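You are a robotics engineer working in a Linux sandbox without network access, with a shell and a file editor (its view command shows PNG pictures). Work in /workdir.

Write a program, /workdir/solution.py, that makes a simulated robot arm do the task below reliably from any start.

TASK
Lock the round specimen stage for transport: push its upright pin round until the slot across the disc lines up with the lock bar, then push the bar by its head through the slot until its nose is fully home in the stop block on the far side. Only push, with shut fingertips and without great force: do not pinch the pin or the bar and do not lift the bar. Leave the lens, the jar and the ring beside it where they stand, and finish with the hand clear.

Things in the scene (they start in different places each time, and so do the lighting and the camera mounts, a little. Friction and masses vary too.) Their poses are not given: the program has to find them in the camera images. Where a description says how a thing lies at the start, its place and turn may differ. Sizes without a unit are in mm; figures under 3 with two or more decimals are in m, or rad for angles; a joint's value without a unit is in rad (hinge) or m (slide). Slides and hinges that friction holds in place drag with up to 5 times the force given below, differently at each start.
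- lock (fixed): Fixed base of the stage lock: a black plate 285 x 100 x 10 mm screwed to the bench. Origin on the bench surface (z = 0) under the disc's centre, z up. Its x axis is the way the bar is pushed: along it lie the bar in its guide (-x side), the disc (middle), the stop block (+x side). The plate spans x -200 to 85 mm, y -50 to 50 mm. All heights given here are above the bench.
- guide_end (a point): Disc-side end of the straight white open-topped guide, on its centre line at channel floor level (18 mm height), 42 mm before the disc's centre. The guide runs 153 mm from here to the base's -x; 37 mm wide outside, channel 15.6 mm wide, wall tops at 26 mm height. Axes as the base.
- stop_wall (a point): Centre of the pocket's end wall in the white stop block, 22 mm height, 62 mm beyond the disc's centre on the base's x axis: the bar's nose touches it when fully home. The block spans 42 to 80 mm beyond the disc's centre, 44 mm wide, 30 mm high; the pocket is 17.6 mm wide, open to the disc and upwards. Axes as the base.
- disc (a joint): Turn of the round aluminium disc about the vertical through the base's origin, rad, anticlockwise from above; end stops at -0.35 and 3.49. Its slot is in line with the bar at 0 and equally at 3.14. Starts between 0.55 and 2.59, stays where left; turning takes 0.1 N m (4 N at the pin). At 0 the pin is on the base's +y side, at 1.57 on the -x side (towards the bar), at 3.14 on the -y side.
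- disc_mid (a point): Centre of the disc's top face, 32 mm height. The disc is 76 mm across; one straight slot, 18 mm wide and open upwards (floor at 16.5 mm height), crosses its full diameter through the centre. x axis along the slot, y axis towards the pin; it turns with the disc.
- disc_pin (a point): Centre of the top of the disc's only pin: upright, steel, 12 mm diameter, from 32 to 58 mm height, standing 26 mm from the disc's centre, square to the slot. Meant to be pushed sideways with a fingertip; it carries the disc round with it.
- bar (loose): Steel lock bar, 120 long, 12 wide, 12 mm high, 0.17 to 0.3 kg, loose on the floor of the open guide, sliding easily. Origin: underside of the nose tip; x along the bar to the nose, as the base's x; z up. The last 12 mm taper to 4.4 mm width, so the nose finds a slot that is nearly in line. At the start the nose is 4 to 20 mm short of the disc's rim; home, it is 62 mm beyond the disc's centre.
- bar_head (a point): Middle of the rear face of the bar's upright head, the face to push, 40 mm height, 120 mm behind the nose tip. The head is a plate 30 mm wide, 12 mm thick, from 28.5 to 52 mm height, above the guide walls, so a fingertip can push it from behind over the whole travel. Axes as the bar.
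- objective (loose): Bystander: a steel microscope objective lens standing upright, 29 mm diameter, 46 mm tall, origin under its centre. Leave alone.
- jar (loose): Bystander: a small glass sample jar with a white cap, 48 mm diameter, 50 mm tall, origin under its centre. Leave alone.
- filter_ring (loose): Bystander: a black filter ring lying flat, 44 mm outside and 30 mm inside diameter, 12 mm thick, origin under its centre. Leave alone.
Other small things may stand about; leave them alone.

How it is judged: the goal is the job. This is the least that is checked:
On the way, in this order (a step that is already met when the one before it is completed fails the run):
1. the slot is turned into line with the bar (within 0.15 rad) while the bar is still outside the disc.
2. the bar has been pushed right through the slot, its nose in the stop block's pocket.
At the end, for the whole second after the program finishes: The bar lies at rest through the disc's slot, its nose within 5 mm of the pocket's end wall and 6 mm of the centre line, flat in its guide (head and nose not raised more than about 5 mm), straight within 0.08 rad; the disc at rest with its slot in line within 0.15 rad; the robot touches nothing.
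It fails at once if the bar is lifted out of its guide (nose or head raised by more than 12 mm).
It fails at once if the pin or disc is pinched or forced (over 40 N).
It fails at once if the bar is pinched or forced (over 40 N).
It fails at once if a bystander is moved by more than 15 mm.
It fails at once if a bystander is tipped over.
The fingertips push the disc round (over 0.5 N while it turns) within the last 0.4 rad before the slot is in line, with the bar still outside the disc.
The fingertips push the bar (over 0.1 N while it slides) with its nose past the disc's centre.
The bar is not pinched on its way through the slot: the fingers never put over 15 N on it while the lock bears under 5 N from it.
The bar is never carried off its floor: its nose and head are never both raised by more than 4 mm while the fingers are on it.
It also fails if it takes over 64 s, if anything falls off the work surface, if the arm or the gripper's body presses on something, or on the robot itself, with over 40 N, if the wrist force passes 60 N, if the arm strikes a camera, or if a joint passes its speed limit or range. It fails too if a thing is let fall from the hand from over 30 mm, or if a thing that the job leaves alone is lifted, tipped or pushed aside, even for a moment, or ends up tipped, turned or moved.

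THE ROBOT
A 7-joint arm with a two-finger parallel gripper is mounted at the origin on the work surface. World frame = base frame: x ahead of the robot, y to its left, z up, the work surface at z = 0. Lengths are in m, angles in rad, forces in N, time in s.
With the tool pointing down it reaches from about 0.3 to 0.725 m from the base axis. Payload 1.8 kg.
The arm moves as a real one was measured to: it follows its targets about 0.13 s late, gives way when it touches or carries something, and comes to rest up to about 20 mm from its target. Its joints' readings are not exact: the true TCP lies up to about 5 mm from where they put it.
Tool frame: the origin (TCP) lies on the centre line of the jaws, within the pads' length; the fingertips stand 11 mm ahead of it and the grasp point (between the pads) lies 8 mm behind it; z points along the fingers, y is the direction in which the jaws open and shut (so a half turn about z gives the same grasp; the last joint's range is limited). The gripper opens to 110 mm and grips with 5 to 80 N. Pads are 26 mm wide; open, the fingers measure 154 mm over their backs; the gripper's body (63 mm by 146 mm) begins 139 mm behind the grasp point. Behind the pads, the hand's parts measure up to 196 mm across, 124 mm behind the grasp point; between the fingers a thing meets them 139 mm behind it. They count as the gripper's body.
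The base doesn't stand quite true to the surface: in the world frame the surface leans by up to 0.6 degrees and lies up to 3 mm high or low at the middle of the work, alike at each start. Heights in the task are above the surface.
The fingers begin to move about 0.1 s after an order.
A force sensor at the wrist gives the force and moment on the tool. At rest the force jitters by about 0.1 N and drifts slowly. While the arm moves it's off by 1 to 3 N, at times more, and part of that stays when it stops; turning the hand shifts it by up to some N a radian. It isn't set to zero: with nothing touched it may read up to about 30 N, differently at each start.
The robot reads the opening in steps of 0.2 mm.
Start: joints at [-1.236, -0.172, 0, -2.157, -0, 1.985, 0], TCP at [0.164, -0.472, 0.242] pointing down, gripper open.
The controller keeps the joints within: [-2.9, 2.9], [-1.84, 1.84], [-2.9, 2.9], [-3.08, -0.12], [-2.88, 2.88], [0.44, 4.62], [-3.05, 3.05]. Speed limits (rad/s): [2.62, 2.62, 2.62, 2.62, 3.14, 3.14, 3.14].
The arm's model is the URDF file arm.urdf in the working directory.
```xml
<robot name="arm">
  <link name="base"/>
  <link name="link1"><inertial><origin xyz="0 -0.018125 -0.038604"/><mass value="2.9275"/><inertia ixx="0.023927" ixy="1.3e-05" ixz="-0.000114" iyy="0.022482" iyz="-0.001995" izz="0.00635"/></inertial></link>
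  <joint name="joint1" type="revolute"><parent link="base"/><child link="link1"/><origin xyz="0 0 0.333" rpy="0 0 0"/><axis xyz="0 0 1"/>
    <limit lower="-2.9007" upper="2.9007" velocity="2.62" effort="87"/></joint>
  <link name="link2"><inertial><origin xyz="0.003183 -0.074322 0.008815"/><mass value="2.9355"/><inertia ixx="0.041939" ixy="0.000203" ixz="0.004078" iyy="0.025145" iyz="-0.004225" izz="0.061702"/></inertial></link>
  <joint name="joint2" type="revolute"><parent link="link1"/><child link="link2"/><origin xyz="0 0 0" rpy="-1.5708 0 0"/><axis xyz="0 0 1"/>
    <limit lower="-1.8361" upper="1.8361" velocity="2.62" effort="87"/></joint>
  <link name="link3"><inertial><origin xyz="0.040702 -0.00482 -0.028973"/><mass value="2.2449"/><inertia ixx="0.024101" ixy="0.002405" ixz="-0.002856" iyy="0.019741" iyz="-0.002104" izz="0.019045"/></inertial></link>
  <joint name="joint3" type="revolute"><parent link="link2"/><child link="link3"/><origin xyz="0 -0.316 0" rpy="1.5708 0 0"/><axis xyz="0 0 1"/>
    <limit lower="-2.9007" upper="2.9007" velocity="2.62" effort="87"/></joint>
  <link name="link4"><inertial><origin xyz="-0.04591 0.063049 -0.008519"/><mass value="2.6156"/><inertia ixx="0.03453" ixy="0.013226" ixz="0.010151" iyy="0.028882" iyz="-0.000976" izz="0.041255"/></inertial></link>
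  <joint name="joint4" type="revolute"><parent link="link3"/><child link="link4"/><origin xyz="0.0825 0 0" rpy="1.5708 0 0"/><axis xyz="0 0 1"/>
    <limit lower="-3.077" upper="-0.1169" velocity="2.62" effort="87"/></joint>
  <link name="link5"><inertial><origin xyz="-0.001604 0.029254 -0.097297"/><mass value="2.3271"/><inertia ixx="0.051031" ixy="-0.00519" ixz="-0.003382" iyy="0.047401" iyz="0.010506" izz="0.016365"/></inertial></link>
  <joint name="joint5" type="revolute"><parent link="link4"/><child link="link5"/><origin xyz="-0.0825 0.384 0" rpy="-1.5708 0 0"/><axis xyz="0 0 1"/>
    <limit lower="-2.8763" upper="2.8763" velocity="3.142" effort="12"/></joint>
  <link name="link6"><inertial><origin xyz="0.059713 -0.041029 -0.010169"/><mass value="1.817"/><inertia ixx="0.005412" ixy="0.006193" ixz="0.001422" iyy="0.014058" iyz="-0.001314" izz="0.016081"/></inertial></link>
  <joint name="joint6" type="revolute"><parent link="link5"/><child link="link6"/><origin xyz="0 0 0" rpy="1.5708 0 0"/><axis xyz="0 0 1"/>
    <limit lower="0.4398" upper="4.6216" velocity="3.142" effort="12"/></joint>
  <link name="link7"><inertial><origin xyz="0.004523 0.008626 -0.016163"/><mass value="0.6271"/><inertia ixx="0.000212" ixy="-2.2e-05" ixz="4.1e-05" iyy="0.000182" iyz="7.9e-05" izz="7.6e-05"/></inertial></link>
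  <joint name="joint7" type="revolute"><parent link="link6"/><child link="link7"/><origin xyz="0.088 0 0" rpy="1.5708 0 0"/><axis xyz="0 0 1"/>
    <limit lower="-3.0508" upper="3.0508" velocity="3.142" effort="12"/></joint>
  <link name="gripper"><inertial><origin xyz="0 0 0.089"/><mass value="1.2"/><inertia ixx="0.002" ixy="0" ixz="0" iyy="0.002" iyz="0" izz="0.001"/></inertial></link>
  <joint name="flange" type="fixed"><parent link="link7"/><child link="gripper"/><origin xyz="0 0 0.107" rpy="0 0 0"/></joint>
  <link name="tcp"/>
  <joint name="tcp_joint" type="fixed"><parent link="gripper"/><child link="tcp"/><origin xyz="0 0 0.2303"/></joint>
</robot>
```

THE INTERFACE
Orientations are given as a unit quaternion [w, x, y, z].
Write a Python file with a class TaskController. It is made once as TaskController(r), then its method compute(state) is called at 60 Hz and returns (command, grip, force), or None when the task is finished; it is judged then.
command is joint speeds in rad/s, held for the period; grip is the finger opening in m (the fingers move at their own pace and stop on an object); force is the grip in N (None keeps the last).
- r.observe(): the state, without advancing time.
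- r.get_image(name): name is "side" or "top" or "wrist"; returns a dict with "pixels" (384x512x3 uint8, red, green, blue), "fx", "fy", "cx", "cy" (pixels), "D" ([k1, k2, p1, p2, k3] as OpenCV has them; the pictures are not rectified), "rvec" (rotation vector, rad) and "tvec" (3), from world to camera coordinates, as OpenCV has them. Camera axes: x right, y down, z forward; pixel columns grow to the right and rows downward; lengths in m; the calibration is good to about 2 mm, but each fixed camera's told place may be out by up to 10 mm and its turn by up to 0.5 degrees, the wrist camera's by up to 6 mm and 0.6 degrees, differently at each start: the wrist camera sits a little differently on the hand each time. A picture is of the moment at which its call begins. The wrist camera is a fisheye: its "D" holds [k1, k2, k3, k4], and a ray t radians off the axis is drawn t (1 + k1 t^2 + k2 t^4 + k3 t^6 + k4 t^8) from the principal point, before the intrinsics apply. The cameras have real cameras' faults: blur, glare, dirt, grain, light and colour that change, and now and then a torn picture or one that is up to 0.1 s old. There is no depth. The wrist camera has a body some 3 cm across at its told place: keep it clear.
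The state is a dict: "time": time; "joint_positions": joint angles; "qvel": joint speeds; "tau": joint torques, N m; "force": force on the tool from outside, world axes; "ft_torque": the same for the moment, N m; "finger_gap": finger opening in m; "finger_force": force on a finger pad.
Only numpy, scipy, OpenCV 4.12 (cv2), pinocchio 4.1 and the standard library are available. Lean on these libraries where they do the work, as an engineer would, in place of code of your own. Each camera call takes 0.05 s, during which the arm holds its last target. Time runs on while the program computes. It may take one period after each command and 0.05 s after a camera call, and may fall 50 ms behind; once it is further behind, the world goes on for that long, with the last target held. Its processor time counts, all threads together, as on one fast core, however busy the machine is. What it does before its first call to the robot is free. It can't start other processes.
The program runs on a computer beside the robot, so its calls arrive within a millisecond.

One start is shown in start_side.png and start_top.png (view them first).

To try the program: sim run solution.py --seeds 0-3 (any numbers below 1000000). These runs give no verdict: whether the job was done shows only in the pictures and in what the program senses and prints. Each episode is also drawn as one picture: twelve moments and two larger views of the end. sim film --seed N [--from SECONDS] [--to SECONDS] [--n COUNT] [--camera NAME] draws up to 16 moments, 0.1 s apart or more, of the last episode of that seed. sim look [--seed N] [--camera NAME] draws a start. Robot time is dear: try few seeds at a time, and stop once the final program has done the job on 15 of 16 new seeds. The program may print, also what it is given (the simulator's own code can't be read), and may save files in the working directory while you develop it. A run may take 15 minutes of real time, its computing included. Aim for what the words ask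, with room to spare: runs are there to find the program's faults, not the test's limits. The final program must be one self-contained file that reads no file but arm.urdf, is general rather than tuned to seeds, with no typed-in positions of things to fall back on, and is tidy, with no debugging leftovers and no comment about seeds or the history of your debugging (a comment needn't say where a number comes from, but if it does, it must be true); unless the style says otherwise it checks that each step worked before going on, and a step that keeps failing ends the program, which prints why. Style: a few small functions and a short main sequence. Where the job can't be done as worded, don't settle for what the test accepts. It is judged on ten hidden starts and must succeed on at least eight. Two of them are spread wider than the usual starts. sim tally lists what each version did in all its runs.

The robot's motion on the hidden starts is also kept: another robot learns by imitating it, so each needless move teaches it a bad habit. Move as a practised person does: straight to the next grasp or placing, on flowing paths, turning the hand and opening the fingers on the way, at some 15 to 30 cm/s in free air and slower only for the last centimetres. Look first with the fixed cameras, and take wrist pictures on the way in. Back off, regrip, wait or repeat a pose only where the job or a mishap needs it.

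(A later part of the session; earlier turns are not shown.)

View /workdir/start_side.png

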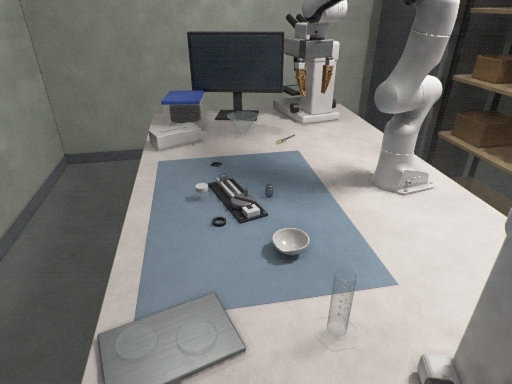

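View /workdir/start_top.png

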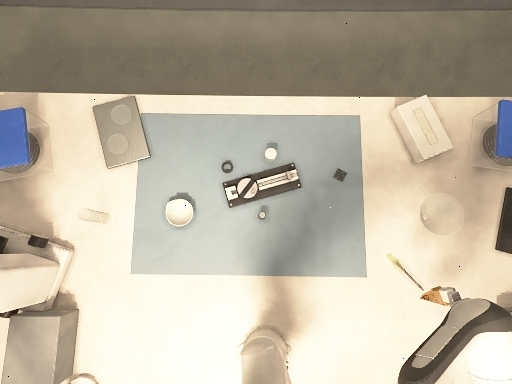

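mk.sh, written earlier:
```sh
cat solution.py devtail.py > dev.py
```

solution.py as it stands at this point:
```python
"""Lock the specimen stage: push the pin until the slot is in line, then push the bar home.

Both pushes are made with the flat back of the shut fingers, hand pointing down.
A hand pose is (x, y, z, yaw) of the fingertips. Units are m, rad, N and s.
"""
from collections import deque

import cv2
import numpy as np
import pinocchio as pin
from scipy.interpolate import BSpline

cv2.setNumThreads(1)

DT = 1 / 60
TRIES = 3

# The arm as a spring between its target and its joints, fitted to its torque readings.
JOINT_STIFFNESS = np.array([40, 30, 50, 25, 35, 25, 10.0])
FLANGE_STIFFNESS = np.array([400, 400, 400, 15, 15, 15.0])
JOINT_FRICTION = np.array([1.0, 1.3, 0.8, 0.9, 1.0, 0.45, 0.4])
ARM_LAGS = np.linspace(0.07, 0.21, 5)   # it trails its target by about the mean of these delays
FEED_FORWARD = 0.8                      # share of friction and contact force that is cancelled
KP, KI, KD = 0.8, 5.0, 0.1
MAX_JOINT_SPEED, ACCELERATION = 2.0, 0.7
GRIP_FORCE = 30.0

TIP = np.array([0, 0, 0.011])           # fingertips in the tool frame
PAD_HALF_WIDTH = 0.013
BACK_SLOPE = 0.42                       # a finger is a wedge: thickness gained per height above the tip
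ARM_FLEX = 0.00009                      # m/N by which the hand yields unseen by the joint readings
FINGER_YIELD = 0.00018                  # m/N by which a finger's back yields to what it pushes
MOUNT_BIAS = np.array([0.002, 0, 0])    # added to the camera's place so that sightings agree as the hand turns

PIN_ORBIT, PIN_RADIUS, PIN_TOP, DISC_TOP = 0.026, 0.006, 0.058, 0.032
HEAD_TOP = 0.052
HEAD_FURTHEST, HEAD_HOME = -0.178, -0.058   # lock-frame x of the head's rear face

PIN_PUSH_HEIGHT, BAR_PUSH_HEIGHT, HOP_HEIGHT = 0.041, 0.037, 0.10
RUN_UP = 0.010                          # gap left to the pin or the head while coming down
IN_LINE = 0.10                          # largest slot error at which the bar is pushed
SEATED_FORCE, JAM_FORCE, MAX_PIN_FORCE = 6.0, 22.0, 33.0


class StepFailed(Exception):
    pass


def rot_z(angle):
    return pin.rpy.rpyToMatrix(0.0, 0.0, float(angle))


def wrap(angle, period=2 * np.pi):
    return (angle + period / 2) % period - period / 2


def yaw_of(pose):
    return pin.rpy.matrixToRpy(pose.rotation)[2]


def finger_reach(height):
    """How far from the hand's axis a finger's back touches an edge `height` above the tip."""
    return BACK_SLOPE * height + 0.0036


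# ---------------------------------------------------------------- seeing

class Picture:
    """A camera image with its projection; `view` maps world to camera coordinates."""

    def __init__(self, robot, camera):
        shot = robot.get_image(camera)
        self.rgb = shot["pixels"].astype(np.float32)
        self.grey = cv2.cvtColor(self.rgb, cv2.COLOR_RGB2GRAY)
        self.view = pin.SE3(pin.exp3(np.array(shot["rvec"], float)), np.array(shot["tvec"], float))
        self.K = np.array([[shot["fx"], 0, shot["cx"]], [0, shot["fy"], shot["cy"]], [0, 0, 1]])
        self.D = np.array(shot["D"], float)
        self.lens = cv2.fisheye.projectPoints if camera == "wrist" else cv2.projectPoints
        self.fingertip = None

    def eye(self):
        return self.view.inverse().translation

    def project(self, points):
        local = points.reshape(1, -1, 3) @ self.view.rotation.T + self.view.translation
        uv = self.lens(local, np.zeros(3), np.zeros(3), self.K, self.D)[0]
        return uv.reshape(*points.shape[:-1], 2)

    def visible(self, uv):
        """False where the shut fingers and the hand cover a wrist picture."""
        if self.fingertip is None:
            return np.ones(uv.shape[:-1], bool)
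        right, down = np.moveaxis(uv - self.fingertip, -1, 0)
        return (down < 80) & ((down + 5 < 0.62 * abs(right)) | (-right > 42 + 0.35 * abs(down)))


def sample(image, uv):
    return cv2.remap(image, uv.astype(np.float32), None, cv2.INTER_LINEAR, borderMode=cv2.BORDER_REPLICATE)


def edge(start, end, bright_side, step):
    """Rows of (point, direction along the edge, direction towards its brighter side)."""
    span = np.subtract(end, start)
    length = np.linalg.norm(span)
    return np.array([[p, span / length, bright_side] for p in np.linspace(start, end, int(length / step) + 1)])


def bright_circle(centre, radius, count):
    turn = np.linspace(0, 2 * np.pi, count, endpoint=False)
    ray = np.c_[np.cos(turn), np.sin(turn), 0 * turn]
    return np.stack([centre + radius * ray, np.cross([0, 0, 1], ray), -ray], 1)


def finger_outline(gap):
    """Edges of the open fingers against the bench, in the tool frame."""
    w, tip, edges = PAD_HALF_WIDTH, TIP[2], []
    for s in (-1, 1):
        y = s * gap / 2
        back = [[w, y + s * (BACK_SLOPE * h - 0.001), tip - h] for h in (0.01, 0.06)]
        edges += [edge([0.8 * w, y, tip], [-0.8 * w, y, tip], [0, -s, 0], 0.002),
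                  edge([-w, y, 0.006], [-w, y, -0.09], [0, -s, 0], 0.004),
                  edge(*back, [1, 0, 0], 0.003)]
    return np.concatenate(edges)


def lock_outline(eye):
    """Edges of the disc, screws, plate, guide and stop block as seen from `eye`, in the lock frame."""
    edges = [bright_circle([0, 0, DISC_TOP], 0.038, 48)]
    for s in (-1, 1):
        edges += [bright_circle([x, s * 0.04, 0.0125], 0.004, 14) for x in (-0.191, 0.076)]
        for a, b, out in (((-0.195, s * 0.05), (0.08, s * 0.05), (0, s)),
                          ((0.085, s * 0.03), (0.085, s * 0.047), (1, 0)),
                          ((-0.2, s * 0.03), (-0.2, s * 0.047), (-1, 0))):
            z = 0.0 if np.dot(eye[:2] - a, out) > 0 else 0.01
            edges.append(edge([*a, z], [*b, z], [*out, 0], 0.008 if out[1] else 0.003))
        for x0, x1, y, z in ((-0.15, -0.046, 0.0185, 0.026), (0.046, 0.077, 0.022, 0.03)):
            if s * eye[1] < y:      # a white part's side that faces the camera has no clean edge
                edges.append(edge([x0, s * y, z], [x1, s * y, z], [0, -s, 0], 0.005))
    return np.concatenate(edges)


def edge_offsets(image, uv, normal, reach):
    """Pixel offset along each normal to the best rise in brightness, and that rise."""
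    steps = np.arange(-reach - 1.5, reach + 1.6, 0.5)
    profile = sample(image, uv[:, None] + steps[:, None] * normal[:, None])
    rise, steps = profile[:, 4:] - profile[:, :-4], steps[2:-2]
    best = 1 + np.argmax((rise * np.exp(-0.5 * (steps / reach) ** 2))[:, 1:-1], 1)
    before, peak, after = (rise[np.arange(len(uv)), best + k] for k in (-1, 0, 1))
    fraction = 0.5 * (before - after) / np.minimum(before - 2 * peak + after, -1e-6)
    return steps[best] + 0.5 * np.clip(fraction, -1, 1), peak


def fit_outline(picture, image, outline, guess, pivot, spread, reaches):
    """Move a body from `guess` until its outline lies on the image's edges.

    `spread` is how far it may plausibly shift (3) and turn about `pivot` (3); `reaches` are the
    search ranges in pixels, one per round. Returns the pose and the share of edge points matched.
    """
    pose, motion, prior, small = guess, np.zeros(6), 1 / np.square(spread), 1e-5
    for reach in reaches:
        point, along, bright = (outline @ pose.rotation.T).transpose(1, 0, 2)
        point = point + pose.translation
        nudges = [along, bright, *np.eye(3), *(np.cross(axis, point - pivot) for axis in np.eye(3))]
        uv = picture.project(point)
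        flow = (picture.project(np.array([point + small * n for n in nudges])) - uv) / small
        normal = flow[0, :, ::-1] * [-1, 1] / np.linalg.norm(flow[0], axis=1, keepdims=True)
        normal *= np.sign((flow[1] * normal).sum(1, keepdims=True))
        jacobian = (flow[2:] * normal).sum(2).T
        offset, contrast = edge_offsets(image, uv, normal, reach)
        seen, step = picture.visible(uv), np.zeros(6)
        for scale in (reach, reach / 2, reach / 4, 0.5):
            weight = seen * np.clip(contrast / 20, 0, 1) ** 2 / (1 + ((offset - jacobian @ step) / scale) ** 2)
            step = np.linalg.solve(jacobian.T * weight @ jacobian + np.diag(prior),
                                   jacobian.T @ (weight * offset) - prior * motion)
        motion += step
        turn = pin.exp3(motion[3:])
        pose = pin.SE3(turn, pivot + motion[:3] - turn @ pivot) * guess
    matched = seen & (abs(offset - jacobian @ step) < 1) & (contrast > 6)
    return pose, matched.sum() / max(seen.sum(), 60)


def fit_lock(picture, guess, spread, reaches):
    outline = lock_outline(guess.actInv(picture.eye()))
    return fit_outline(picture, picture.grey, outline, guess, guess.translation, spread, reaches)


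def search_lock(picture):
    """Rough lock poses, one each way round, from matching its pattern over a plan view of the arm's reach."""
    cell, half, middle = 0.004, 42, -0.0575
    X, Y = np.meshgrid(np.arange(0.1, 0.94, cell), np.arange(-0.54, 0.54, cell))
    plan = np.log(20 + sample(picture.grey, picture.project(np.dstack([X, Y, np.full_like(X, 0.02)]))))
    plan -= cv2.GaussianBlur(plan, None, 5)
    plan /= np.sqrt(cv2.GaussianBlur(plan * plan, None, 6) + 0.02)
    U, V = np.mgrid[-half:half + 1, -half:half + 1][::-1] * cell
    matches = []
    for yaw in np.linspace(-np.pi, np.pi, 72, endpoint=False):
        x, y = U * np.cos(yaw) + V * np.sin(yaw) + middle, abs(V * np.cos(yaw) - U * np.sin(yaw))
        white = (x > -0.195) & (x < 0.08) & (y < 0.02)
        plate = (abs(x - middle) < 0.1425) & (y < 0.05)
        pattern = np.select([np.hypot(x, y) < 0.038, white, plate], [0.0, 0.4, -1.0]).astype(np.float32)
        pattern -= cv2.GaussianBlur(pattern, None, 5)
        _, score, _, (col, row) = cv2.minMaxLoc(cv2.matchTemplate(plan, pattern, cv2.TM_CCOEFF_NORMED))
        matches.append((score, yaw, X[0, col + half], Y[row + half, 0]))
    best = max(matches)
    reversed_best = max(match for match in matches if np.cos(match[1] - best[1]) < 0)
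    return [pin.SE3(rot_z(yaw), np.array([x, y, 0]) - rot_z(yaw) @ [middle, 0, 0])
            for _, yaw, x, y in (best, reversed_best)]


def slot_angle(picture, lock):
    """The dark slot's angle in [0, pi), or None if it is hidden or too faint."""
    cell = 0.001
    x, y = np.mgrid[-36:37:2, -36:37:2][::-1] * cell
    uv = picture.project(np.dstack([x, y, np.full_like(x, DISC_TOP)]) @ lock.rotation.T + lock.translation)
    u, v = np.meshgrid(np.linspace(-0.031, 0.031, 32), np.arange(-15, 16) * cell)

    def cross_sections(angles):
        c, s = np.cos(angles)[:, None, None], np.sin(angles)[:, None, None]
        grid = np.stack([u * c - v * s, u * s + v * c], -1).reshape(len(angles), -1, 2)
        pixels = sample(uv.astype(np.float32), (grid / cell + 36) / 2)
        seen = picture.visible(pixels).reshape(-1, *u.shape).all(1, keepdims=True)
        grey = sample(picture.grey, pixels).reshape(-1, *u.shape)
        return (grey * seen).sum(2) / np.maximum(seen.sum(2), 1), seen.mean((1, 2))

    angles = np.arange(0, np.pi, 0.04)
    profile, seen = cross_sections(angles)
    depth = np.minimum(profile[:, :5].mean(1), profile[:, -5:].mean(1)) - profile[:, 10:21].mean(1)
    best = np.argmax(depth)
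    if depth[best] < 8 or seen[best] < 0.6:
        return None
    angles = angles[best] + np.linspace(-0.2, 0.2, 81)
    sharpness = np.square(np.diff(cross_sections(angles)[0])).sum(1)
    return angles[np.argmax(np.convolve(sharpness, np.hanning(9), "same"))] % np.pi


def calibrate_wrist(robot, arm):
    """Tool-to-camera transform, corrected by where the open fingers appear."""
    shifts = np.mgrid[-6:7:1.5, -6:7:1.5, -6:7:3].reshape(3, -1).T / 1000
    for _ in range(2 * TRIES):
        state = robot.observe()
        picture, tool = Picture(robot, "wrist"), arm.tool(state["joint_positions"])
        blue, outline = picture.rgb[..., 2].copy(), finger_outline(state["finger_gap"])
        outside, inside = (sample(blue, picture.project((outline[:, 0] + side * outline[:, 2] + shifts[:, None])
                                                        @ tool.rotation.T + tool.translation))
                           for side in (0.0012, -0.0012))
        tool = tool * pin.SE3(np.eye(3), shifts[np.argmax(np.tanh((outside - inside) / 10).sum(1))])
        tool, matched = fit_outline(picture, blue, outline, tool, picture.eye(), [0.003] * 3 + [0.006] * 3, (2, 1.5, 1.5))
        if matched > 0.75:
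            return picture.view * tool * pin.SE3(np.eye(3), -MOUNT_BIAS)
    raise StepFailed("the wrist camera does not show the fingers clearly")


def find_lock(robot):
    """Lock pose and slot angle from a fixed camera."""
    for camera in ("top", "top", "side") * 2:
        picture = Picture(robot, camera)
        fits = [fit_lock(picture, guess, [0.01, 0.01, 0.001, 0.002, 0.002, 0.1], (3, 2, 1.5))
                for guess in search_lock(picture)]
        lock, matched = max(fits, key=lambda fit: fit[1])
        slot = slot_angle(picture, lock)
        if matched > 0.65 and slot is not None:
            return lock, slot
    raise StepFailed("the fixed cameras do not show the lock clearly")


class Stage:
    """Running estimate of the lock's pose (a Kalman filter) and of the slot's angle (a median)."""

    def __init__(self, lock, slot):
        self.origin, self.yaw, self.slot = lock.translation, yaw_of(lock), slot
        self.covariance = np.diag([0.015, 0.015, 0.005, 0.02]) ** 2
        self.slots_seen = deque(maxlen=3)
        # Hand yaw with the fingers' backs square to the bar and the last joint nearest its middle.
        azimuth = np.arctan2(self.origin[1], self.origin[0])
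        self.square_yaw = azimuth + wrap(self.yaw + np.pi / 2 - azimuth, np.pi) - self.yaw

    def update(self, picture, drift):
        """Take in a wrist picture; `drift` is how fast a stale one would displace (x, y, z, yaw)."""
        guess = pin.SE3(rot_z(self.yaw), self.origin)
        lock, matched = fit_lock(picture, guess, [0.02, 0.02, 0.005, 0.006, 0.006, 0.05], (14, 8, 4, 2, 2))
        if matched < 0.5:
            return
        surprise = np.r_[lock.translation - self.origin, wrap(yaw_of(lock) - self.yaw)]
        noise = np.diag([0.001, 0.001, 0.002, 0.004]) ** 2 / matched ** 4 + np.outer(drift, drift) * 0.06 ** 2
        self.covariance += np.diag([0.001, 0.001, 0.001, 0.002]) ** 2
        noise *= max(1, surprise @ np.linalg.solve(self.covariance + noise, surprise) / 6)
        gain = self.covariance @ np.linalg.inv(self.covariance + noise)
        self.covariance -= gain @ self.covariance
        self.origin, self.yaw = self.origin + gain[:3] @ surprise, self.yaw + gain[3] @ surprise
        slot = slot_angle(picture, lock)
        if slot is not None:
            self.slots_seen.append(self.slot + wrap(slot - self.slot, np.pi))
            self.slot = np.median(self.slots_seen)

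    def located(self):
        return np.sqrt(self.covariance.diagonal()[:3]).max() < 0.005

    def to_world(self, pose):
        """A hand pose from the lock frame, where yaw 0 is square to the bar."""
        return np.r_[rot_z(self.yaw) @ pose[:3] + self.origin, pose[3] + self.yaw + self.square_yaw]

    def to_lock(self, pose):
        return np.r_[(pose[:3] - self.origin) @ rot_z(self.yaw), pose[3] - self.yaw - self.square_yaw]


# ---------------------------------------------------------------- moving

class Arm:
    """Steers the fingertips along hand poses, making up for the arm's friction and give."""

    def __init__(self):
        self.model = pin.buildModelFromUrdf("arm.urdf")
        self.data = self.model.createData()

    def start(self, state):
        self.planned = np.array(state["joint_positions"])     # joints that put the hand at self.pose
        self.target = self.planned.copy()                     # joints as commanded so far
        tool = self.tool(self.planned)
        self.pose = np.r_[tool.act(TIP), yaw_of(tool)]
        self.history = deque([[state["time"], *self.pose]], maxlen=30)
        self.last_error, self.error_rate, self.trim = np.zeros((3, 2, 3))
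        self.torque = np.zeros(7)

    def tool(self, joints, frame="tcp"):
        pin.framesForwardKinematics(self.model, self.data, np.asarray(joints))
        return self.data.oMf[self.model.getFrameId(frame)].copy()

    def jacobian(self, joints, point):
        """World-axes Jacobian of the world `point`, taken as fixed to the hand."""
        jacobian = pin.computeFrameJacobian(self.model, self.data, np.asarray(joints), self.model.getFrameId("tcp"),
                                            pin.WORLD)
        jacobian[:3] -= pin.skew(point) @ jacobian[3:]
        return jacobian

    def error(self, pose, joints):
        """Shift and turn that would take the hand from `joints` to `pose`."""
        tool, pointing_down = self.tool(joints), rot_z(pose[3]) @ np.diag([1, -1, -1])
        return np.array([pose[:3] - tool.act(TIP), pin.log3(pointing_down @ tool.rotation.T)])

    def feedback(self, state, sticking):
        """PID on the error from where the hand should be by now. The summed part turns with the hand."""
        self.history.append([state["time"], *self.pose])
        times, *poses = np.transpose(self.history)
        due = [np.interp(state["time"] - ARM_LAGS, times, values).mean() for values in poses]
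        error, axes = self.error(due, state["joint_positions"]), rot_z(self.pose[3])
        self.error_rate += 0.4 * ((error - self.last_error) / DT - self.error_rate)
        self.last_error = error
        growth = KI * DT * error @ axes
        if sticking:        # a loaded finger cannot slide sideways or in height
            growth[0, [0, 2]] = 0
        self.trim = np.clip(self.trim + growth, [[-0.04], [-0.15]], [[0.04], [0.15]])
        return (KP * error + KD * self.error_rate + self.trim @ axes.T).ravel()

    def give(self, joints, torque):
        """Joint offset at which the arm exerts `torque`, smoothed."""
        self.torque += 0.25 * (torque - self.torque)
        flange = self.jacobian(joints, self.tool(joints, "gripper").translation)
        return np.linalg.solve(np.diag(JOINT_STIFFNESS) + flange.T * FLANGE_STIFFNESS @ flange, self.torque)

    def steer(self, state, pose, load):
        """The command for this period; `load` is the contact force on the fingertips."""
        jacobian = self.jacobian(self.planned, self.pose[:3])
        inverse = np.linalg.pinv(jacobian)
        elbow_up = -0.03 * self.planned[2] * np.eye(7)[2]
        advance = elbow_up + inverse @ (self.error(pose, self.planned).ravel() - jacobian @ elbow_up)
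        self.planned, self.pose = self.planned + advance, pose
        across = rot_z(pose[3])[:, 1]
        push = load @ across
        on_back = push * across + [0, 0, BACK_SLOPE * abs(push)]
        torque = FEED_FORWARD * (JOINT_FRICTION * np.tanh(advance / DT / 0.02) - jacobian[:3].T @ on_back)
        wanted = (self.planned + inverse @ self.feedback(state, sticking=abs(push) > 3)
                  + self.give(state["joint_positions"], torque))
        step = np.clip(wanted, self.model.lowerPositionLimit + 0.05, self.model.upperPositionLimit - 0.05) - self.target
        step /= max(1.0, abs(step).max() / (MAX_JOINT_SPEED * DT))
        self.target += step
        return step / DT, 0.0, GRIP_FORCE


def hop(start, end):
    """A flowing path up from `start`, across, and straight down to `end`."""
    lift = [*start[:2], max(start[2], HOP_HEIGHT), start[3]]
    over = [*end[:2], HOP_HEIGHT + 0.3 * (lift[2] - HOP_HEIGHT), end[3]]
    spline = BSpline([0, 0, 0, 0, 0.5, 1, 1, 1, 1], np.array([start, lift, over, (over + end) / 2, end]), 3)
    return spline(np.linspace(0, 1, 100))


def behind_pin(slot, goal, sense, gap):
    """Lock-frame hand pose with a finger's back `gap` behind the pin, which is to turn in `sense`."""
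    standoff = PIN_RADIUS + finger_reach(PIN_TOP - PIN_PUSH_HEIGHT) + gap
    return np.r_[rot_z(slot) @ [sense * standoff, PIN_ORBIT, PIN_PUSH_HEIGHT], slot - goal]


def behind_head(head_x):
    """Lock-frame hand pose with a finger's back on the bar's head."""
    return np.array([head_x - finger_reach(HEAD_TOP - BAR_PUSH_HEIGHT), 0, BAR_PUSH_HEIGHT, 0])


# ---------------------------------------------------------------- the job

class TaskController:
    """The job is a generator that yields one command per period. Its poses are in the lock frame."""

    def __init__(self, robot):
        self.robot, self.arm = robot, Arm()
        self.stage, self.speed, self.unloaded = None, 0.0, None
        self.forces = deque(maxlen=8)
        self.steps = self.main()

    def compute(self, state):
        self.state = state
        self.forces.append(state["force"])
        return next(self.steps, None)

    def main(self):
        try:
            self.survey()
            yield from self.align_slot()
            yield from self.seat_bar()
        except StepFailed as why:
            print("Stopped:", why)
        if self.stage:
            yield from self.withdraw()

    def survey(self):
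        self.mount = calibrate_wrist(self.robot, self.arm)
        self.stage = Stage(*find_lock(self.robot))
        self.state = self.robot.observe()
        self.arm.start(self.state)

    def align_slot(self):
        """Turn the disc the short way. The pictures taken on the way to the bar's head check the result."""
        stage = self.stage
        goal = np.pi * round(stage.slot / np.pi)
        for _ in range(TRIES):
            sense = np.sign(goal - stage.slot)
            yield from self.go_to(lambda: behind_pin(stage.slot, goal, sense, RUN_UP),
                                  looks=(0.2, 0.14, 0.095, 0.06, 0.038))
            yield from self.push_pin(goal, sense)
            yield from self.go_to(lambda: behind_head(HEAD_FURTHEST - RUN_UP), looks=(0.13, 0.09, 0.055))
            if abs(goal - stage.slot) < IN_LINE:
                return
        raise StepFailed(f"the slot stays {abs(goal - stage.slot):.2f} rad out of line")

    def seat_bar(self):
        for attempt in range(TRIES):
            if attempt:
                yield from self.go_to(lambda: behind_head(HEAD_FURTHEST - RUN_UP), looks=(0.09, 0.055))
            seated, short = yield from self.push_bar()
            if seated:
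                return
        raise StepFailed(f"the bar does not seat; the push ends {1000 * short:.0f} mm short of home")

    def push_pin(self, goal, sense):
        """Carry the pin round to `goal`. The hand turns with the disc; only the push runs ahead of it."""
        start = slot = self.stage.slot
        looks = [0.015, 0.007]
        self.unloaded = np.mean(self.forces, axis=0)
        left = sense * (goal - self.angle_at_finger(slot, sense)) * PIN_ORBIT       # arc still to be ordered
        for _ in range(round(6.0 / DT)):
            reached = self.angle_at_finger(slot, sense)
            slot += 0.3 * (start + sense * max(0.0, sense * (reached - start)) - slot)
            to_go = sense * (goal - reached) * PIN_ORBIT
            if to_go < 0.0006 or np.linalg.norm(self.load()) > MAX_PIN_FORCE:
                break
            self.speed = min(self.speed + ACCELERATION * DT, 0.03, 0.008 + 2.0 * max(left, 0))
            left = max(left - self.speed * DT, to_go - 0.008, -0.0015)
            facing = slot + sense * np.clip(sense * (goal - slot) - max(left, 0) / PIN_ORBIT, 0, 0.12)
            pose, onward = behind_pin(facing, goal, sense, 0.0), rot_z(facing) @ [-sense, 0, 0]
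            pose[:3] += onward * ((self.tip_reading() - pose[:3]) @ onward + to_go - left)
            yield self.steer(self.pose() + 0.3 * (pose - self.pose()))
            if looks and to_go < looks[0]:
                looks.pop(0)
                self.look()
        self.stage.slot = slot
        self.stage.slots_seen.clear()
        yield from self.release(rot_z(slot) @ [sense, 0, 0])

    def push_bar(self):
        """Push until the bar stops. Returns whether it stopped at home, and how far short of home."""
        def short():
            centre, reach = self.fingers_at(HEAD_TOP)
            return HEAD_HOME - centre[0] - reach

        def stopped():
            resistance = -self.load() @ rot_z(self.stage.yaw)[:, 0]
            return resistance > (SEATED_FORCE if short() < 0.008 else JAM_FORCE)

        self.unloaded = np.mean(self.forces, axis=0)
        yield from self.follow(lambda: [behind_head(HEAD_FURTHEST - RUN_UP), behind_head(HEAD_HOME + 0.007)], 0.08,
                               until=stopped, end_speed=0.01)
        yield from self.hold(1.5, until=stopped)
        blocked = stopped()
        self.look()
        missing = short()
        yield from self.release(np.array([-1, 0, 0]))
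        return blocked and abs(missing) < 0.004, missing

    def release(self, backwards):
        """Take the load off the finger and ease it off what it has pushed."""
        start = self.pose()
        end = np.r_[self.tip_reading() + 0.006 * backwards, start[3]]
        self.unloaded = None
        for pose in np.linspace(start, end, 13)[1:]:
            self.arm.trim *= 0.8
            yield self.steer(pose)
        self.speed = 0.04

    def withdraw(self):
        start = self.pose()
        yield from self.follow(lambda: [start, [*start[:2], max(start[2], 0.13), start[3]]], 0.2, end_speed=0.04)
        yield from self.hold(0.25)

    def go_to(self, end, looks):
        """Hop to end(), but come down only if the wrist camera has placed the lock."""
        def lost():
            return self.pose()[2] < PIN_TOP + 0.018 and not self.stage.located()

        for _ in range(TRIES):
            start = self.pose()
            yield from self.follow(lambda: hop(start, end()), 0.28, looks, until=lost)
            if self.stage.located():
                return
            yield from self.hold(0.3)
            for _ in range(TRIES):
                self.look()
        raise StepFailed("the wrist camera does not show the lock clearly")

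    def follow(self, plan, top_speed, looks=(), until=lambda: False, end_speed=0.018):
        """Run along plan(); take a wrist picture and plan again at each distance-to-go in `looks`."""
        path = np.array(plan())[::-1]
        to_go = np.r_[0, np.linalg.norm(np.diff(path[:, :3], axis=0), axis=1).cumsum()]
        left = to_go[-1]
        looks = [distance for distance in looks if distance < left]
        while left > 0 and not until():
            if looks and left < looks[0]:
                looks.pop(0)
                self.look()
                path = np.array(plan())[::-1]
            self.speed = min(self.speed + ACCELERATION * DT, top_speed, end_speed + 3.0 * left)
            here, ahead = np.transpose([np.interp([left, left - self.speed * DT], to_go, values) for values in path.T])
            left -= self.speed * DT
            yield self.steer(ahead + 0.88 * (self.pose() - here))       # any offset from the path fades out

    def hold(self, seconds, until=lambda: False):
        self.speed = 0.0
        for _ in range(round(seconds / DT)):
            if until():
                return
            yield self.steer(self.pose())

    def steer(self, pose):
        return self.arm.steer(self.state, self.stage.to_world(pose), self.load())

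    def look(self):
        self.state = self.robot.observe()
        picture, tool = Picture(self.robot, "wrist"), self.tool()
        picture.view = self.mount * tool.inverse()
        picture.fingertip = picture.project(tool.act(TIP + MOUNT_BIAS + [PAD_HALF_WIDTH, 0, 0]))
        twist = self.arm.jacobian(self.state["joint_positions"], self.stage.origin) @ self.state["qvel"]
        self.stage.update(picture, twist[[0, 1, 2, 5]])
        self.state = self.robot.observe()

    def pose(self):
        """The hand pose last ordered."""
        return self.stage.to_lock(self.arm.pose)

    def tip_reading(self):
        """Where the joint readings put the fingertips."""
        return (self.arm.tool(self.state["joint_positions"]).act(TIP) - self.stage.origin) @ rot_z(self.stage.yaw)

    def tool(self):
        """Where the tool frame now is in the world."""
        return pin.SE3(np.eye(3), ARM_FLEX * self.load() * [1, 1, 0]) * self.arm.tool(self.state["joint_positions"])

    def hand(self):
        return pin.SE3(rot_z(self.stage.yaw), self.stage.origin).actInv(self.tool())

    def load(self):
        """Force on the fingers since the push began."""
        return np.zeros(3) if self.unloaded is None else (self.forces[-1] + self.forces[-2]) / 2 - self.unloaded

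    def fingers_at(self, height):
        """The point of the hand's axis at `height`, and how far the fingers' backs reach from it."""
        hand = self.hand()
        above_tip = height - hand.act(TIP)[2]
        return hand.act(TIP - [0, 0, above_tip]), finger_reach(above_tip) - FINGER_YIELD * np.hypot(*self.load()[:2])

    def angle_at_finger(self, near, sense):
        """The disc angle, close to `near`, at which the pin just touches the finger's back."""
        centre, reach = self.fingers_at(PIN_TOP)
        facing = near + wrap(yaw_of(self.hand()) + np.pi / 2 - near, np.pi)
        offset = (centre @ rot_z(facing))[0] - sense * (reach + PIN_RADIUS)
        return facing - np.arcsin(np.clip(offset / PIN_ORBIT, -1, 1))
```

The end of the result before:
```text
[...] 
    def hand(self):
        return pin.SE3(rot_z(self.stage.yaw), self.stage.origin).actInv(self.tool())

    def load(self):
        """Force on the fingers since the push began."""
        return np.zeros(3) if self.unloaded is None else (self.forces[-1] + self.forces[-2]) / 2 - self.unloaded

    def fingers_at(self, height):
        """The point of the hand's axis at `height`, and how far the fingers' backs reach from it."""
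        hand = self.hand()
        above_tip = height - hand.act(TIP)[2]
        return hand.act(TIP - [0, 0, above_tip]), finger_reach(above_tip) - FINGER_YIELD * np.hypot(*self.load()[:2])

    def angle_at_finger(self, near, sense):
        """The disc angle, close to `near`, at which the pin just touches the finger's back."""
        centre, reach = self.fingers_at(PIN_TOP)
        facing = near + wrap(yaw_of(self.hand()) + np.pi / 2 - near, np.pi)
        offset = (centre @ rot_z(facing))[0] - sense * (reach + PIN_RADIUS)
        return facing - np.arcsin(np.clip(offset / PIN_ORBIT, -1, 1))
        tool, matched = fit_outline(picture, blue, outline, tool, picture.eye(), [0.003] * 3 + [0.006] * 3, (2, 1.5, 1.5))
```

```bash
cd /workdir; python3 - <<'E'
s=open('solution.py').read()
s=s.replace('''            resistance = -self.load() @ rot_z(self.stage.yaw)[:, 0]
            return resistance > (SEATED_FORCE if short() < 0.008 else JAM_FORCE)
''','''            resistance = -self.load() @ rot_z(self.stage.yaw)[:, 0]
            return resistance > np.interp(short(), [0.002, 0.007], [SEATED_FORCE, JAM_FORCE])
''').replace("abs(missing) < 0.004","abs(missing) < 0.0045")
s=s.replace('''        tool, matched = fit_outline(picture, blue, outline, tool, picture.eye(), [0.003] * 3 + [0.006] * 3, (2, 1.5, 1.5))
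''','''        tool, matched = fit_outline(picture, blue, outline, tool, picture.eye(), spread, (2, 1.5, 1.5))
''').replace('''.reshape(3, -1).T / 1000
''','''.reshape(3, -1).T / 1000
    spread = [0.003] * 3 + [0.006] * 3
''')
s=s.replace('''    def hand(self):
''','''    def hand(self):
        """The same in the lock frame."""
''').replace('''        self.stage.slot = slot
        self.stage.slots_seen''','''        self.stage.slot = slot      # as the finger has it, until pictures show the slot again
        self.stage.slots_seen''')
open('solution.py','w').write(s)
E
sh mk.sh; cat dev.py - > fault.py <<'E'
_C=TaskController;_up=Stage.update;_n=[0]
def _u(s,*a):
    _n[0]+=1
    if _n[0]>5: _up(s,*a)
Stage.update=_u
class TaskController(_C):
    k=0
    def push_pin(s,goal,sense):
        s.k+=1;print('push',s.k,'from %.3f'%s.stage.slot,'t %.1f'%s.state['time'])
        yield from _C.push_pin(s,goal+(sense*.2 if s.k==1 else 0),sense)
E
sed -i 's/pose, onward = behind_pin(facing, goal, sense, 0.0)/pose, onward = behind_pin(facing, np.pi*round(goal\/np.pi), sense, 0.0)/' fault.py
sim run fault.py --seeds 12-13 | tee out.txt; python3 sm.py $(awk '/key/{print $2}' out.txt)
```

View /workdir/pics/ends.png

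```text
seed 12: ran (18.92 s)
  peaks (forces smoothed over 0.04 s; joint_speed as a share of its limit): {'wrist_N': 25.14, 'joint_speed': 0.51}
  printed:
    push 1 from 2.380 t 4.7
    push 2 from 3.337 t 10.5
    slot before bar -0.077 seated True short 0.1
    key 570_5106
seed 13: ran (18.8 s, 0.05 s of it while the program computed)
  peaks (forces smoothed over 0.04 s; joint_speed as a share of its limit): {'wrist_N': 9.51, 'joint_speed': 0.49}
  printed:
    push 1 from 2.395 t 5.0
    push 2 from 3.317 t 10.6
    slot before bar -0.015 seated True short 0.2
    key 716_5198
seed 12 drawn, picture: /workdir/pics/film_35_12.png
seed 13 drawn, picture: /workdir/pics/film_35_13.png
2 run
570_5106 th0 2.38 fixed pics 7 m [0.67, 0.95] go_to/push_pin/go_to/push_pin/go_to/push_bar/withdraw
716_5198 th0 2.40 fixed pics 7 m [0.75, 0.93] go_to/push_pin/go_to/push_pin/go_to/push_bar/withdraw
```

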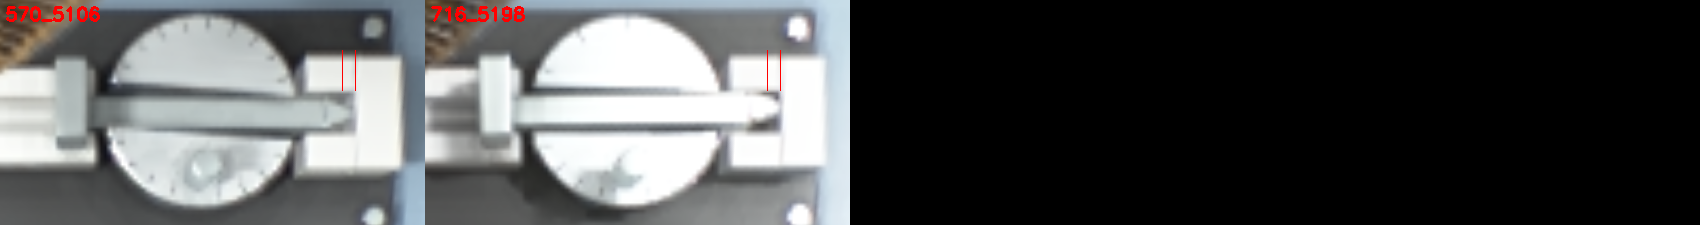

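```bash
cd /workdir; cat > mont.py <<'E'
import cv2,sys,numpy as np
T=[]
for f in sys.argv[1:]:
    im=cv2.imread(f);w=cv2.resize(im[675+100:675+300,130:430],None,fx=2.1,fy=2.1,interpolation=cv2.INTER_CUBIC);cv2.putText(w,f.split('_')[-1][:-4],(5,25),0,.8,(0,0,255),2);T.append(w)
while len(T)%3: T.append(T[0]*0)
cv2.imwrite('pics/ends.png',np.vstack([np.hstack(T[i:i+3]) for i in range(0,len(T),3)]))
E
sim run solution.py --seeds 100-107 | tee out.txt | grep -v drawn; python3 mont.py $(awk '/drawn/{print $NF}' out.txt)
```

View /workdir/pics/ends.png

```text
seed 100: ran (12.58 s)
  peaks (forces smoothed over 0.04 s; joint_speed as a share of its limit): {'wrist_N': 26.51, 'joint_speed': 0.5}
seed 101: ran (12.25 s)
  peaks (forces smoothed over 0.04 s; joint_speed as a share of its limit): {'wrist_N': 22.72, 'joint_speed': 0.43}
seed 102: ran (11.53 s, 0.05 s of it while the program computed)
  peaks (forces smoothed over 0.04 s; joint_speed as a share of its limit): {'wrist_N': 23.96, 'joint_speed': 0.4}
seed 103: ran (11.97 s)
  peaks (forces smoothed over 0.04 s; joint_speed as a share of its limit): {'wrist_N': 16.37, 'joint_speed': 0.46}
seed 104: ran (12.02 s)
  peaks (forces smoothed over 0.04 s; joint_speed as a share of its limit): {'wrist_N': 11.48, 'joint_speed': 0.55}
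seed 105: ran (12.3 s, 0.05 s of it while the program computed)
  peaks (forces smoothed over 0.04 s; joint_speed as a share of its limit): {'wrist_N': 9.89, 'joint_speed': 0.47}
seed 106: ran (11.9 s, 0.07 s of it while the program computed)
  peaks (forces smoothed over 0.04 s; joint_speed as a share of its limit): {'wrist_N': 12.91, 'joint_speed': 0.53}
seed 107: ran (12.03 s, 0.05 s of it while the program computed)
  peaks (forces smoothed over 0.04 s; joint_speed as a share of its limit): {'wrist_N': 15.51, 'joint_speed': 0.44}
8 run
```

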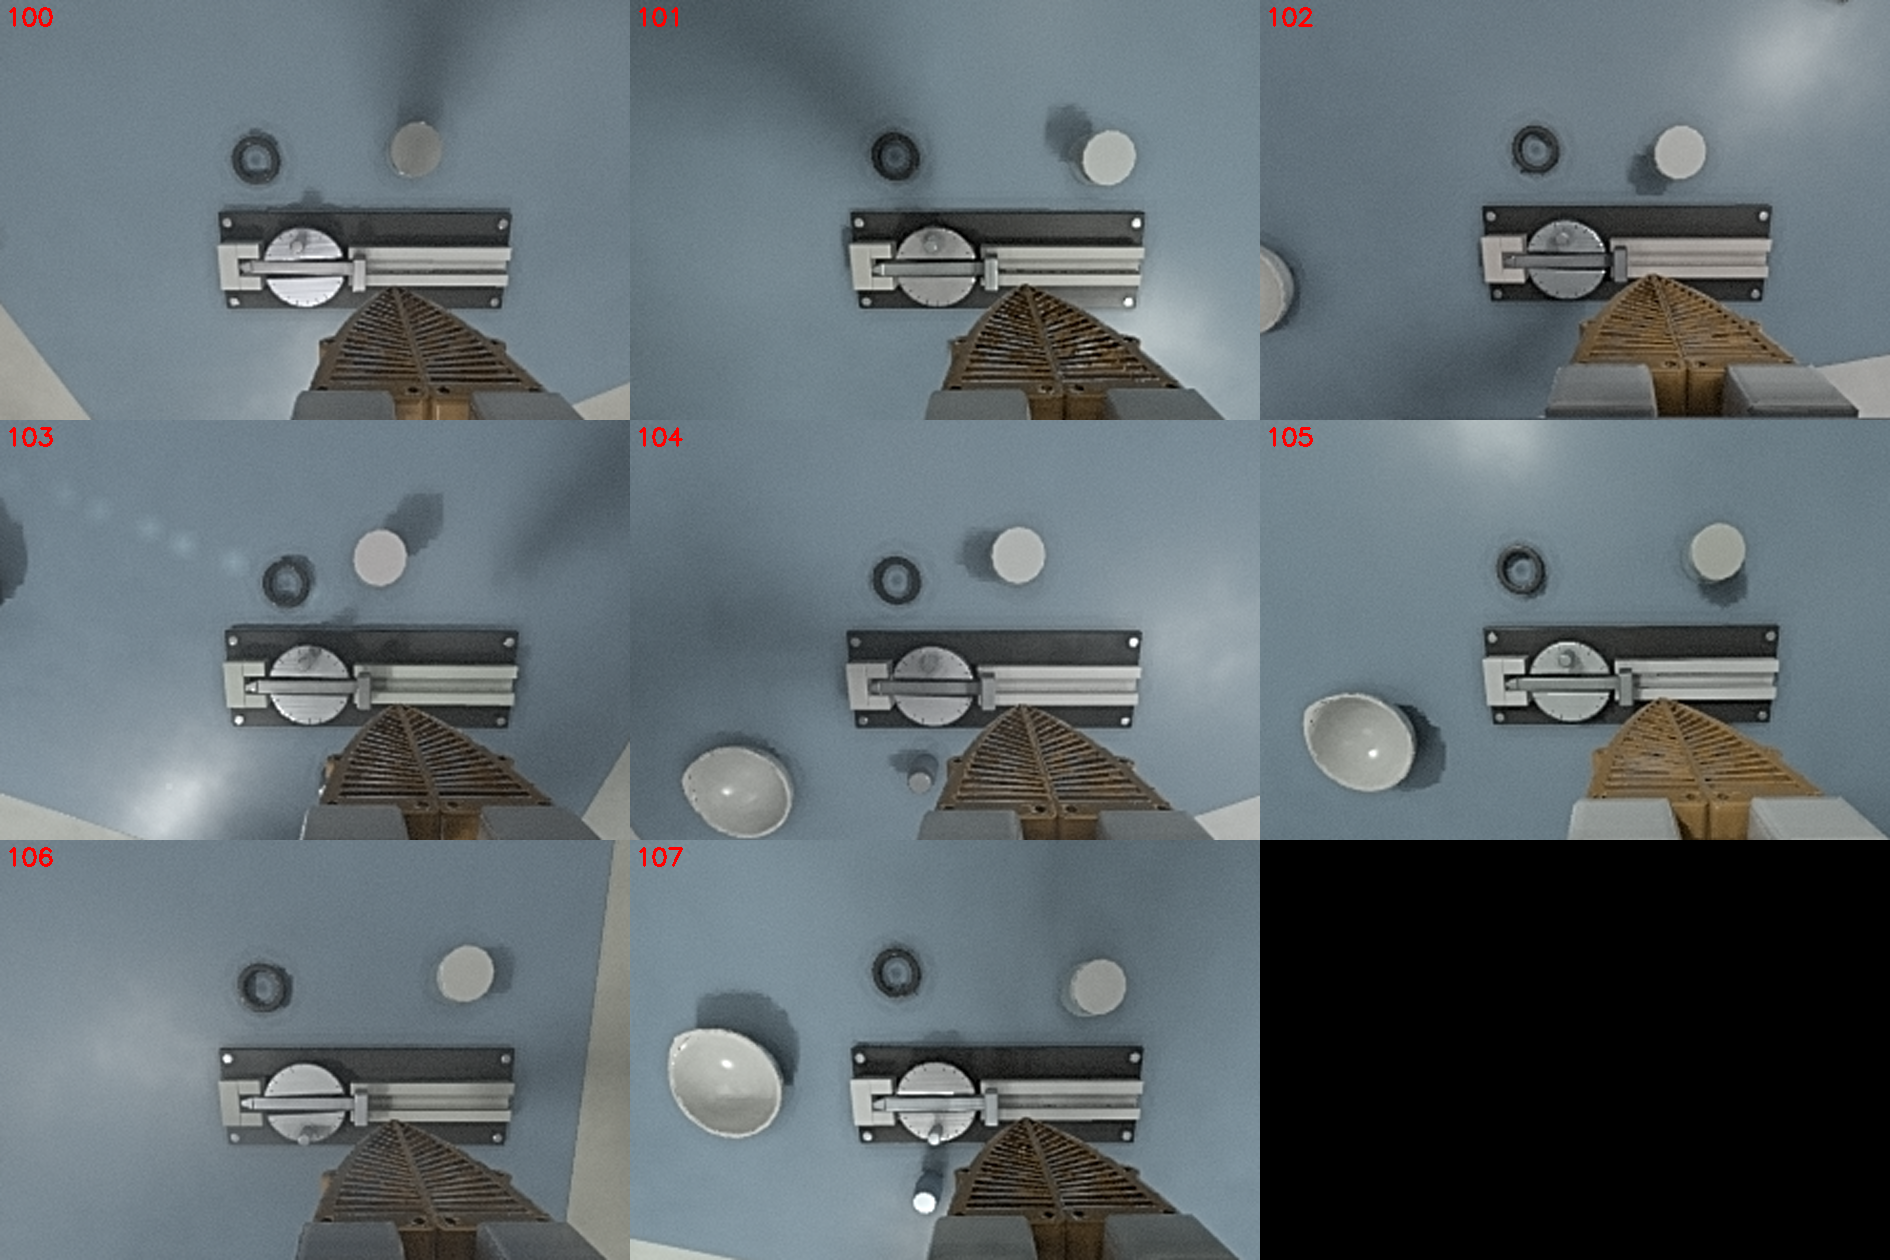

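```bash
cd /workdir; sim run solution.py --seeds 108-115 | tee out.txt | grep -v drawn; python3 mont.py $(awk '/drawn/{print $NF}' out.txt); sim tally solution.py; awk '/drawn/{print $NF}' out.txt | head -1
```

View /workdir/pics/ends.png

```text
seed 108: ran (13.22 s)
  peaks (forces smoothed over 0.04 s; joint_speed as a share of its limit): {'wrist_N': 21.65, 'joint_speed': 0.53}
seed 109: ran (12.95 s)
  peaks (forces smoothed over 0.04 s; joint_speed as a share of its limit): {'wrist_N': 16.88, 'joint_speed': 0.44}
seed 110: ran (12.13 s, 0.05 s of it while the program computed)
  peaks (forces smoothed over 0.04 s; joint_speed as a share of its limit): {'wrist_N': 17.92, 'joint_speed': 0.39}
seed 111: ran (12.1 s)
  peaks (forces smoothed over 0.04 s; joint_speed as a share of its limit): {'wrist_N': 14.19, 'joint_speed': 0.47}
seed 112: ran (12.18 s)
  peaks (forces smoothed over 0.04 s; joint_speed as a share of its limit): {'wrist_N': 11.66, 'joint_speed': 0.52}
seed 113: ran (11.63 s)
  peaks (forces smoothed over 0.04 s; joint_speed as a share of its limit): {'wrist_N': 19.3, 'joint_speed': 0.4}
seed 114: ran (11.44 s, 0.06 s of it while the program computed)
  peaks (forces smoothed over 0.04 s; joint_speed as a share of its limit): {'wrist_N': 7.75, 'joint_speed': 0.46}
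seed 115: ran (12.37 s, 0.06 s of it while the program computed)
  peaks (forces smoothed over 0.04 s; joint_speed as a share of its limit): {'wrist_N': 19.8, 'joint_speed': 0.5}
8 run
version 1, grab.py: 12 runs, on seeds 0-11; peak wrist force 0 N, highest fall 0 mm, largest shift of a thing to be left alone 0 mm
version 2, probe.py: 3 runs, on seeds 0-2; peak wrist force 2 N, highest fall 0 mm, largest shift of a thing to be left alone 0 mm
version 3, dev.py: 2 runs, on seeds 1-2; peak wrist force 25 N, highest fall 0 mm, largest shift of a thing to be left alone 0 mm
version 4, dev.py: 3 runs, on seeds 1-3; peak wrist force 25 N, highest fall 0 mm, largest shift of a thing to be left alone 0 mm
version 5, dev.py: 4 runs, on seeds 4-7; peak wrist force 21 N, highest fall 0 mm, largest shift of a thing to be left alone 0 mm
version 6, dev.py: 5 runs, on seeds 0,8-11; peak wrist force 22 N, highest fall 0 mm, largest shift of a thing to be left alone 0 mm
version 7, dev.py: 4 runs, on seeds 0,9-11; peak wrist force 24 N, highest fall 0 mm, largest shift of a thing to be left alone 0 mm
version 8, fault.py: 2 runs, on seeds 12-13; peak wrist force 25 N, highest fall 0 mm, largest shift of a thing to be left alone 0 mm
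version 9, solution.py as it stands: 16 runs, on seeds 100-115; peak wrist force 26 N, highest fall 0 mm, largest shift of a thing to be left alone 0 mm
/workdir/pics/film_51_108.png
```

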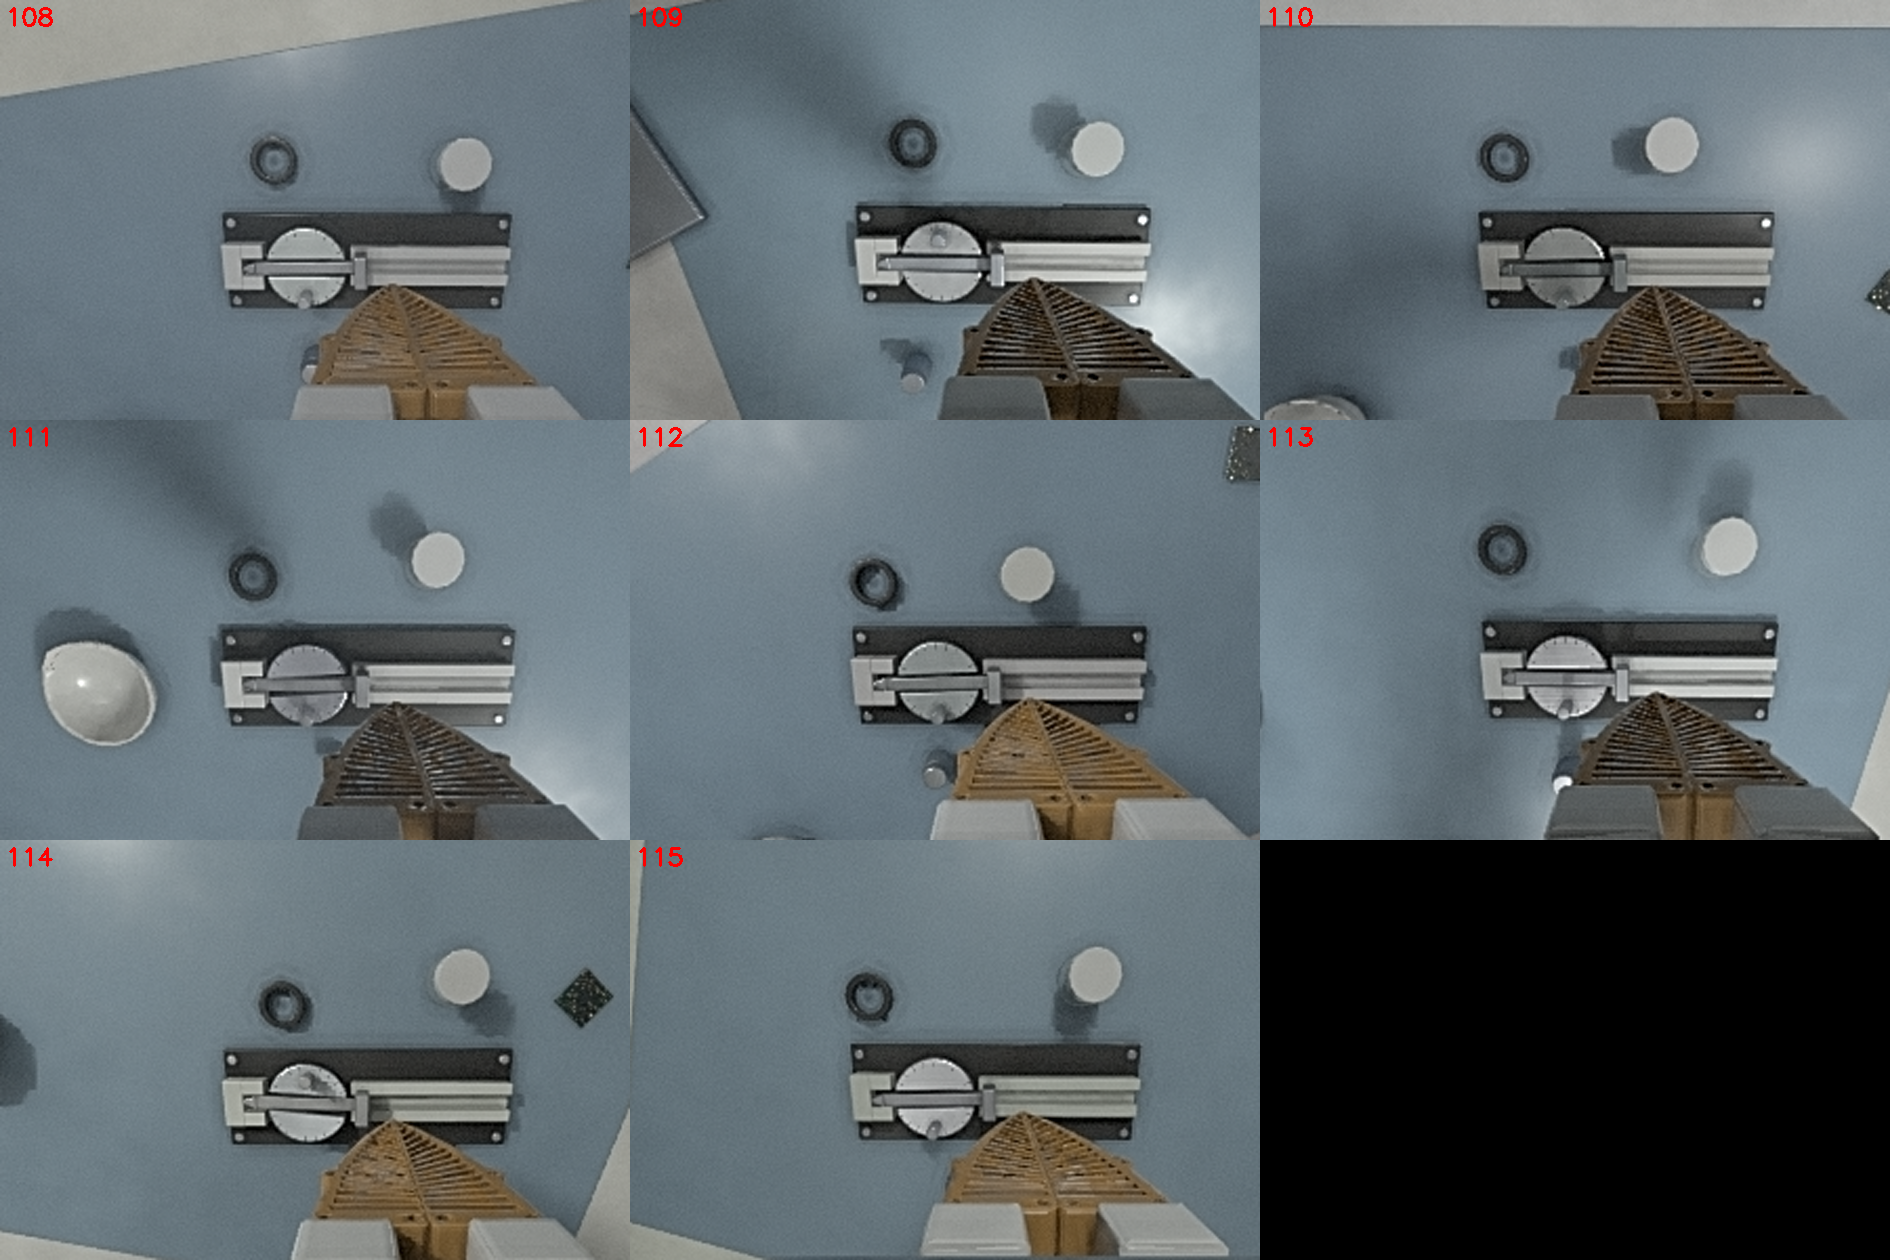

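```bash
cd /workdir; mkdir -p dev; for f in *.py *.sh out.txt data; do [ $f = solution.py ] || mv $f dev/; done; rm -rf __pycache__; ls; wc -l solution.py; grep -n -i 'seed\|debug\|pickle\|open(' solution.py; sim tally solution.py | tail -1
```

```text
arm.urdf
dev
pics
solution.py
start_side.png
start_top.png
595 solution.py
version 9, solution.py as it stands: 16 runs, on seeds 100-115; peak wrist force 26 N, highest fall 0 mm, largest shift of a thing to be left alone 0 mm
```

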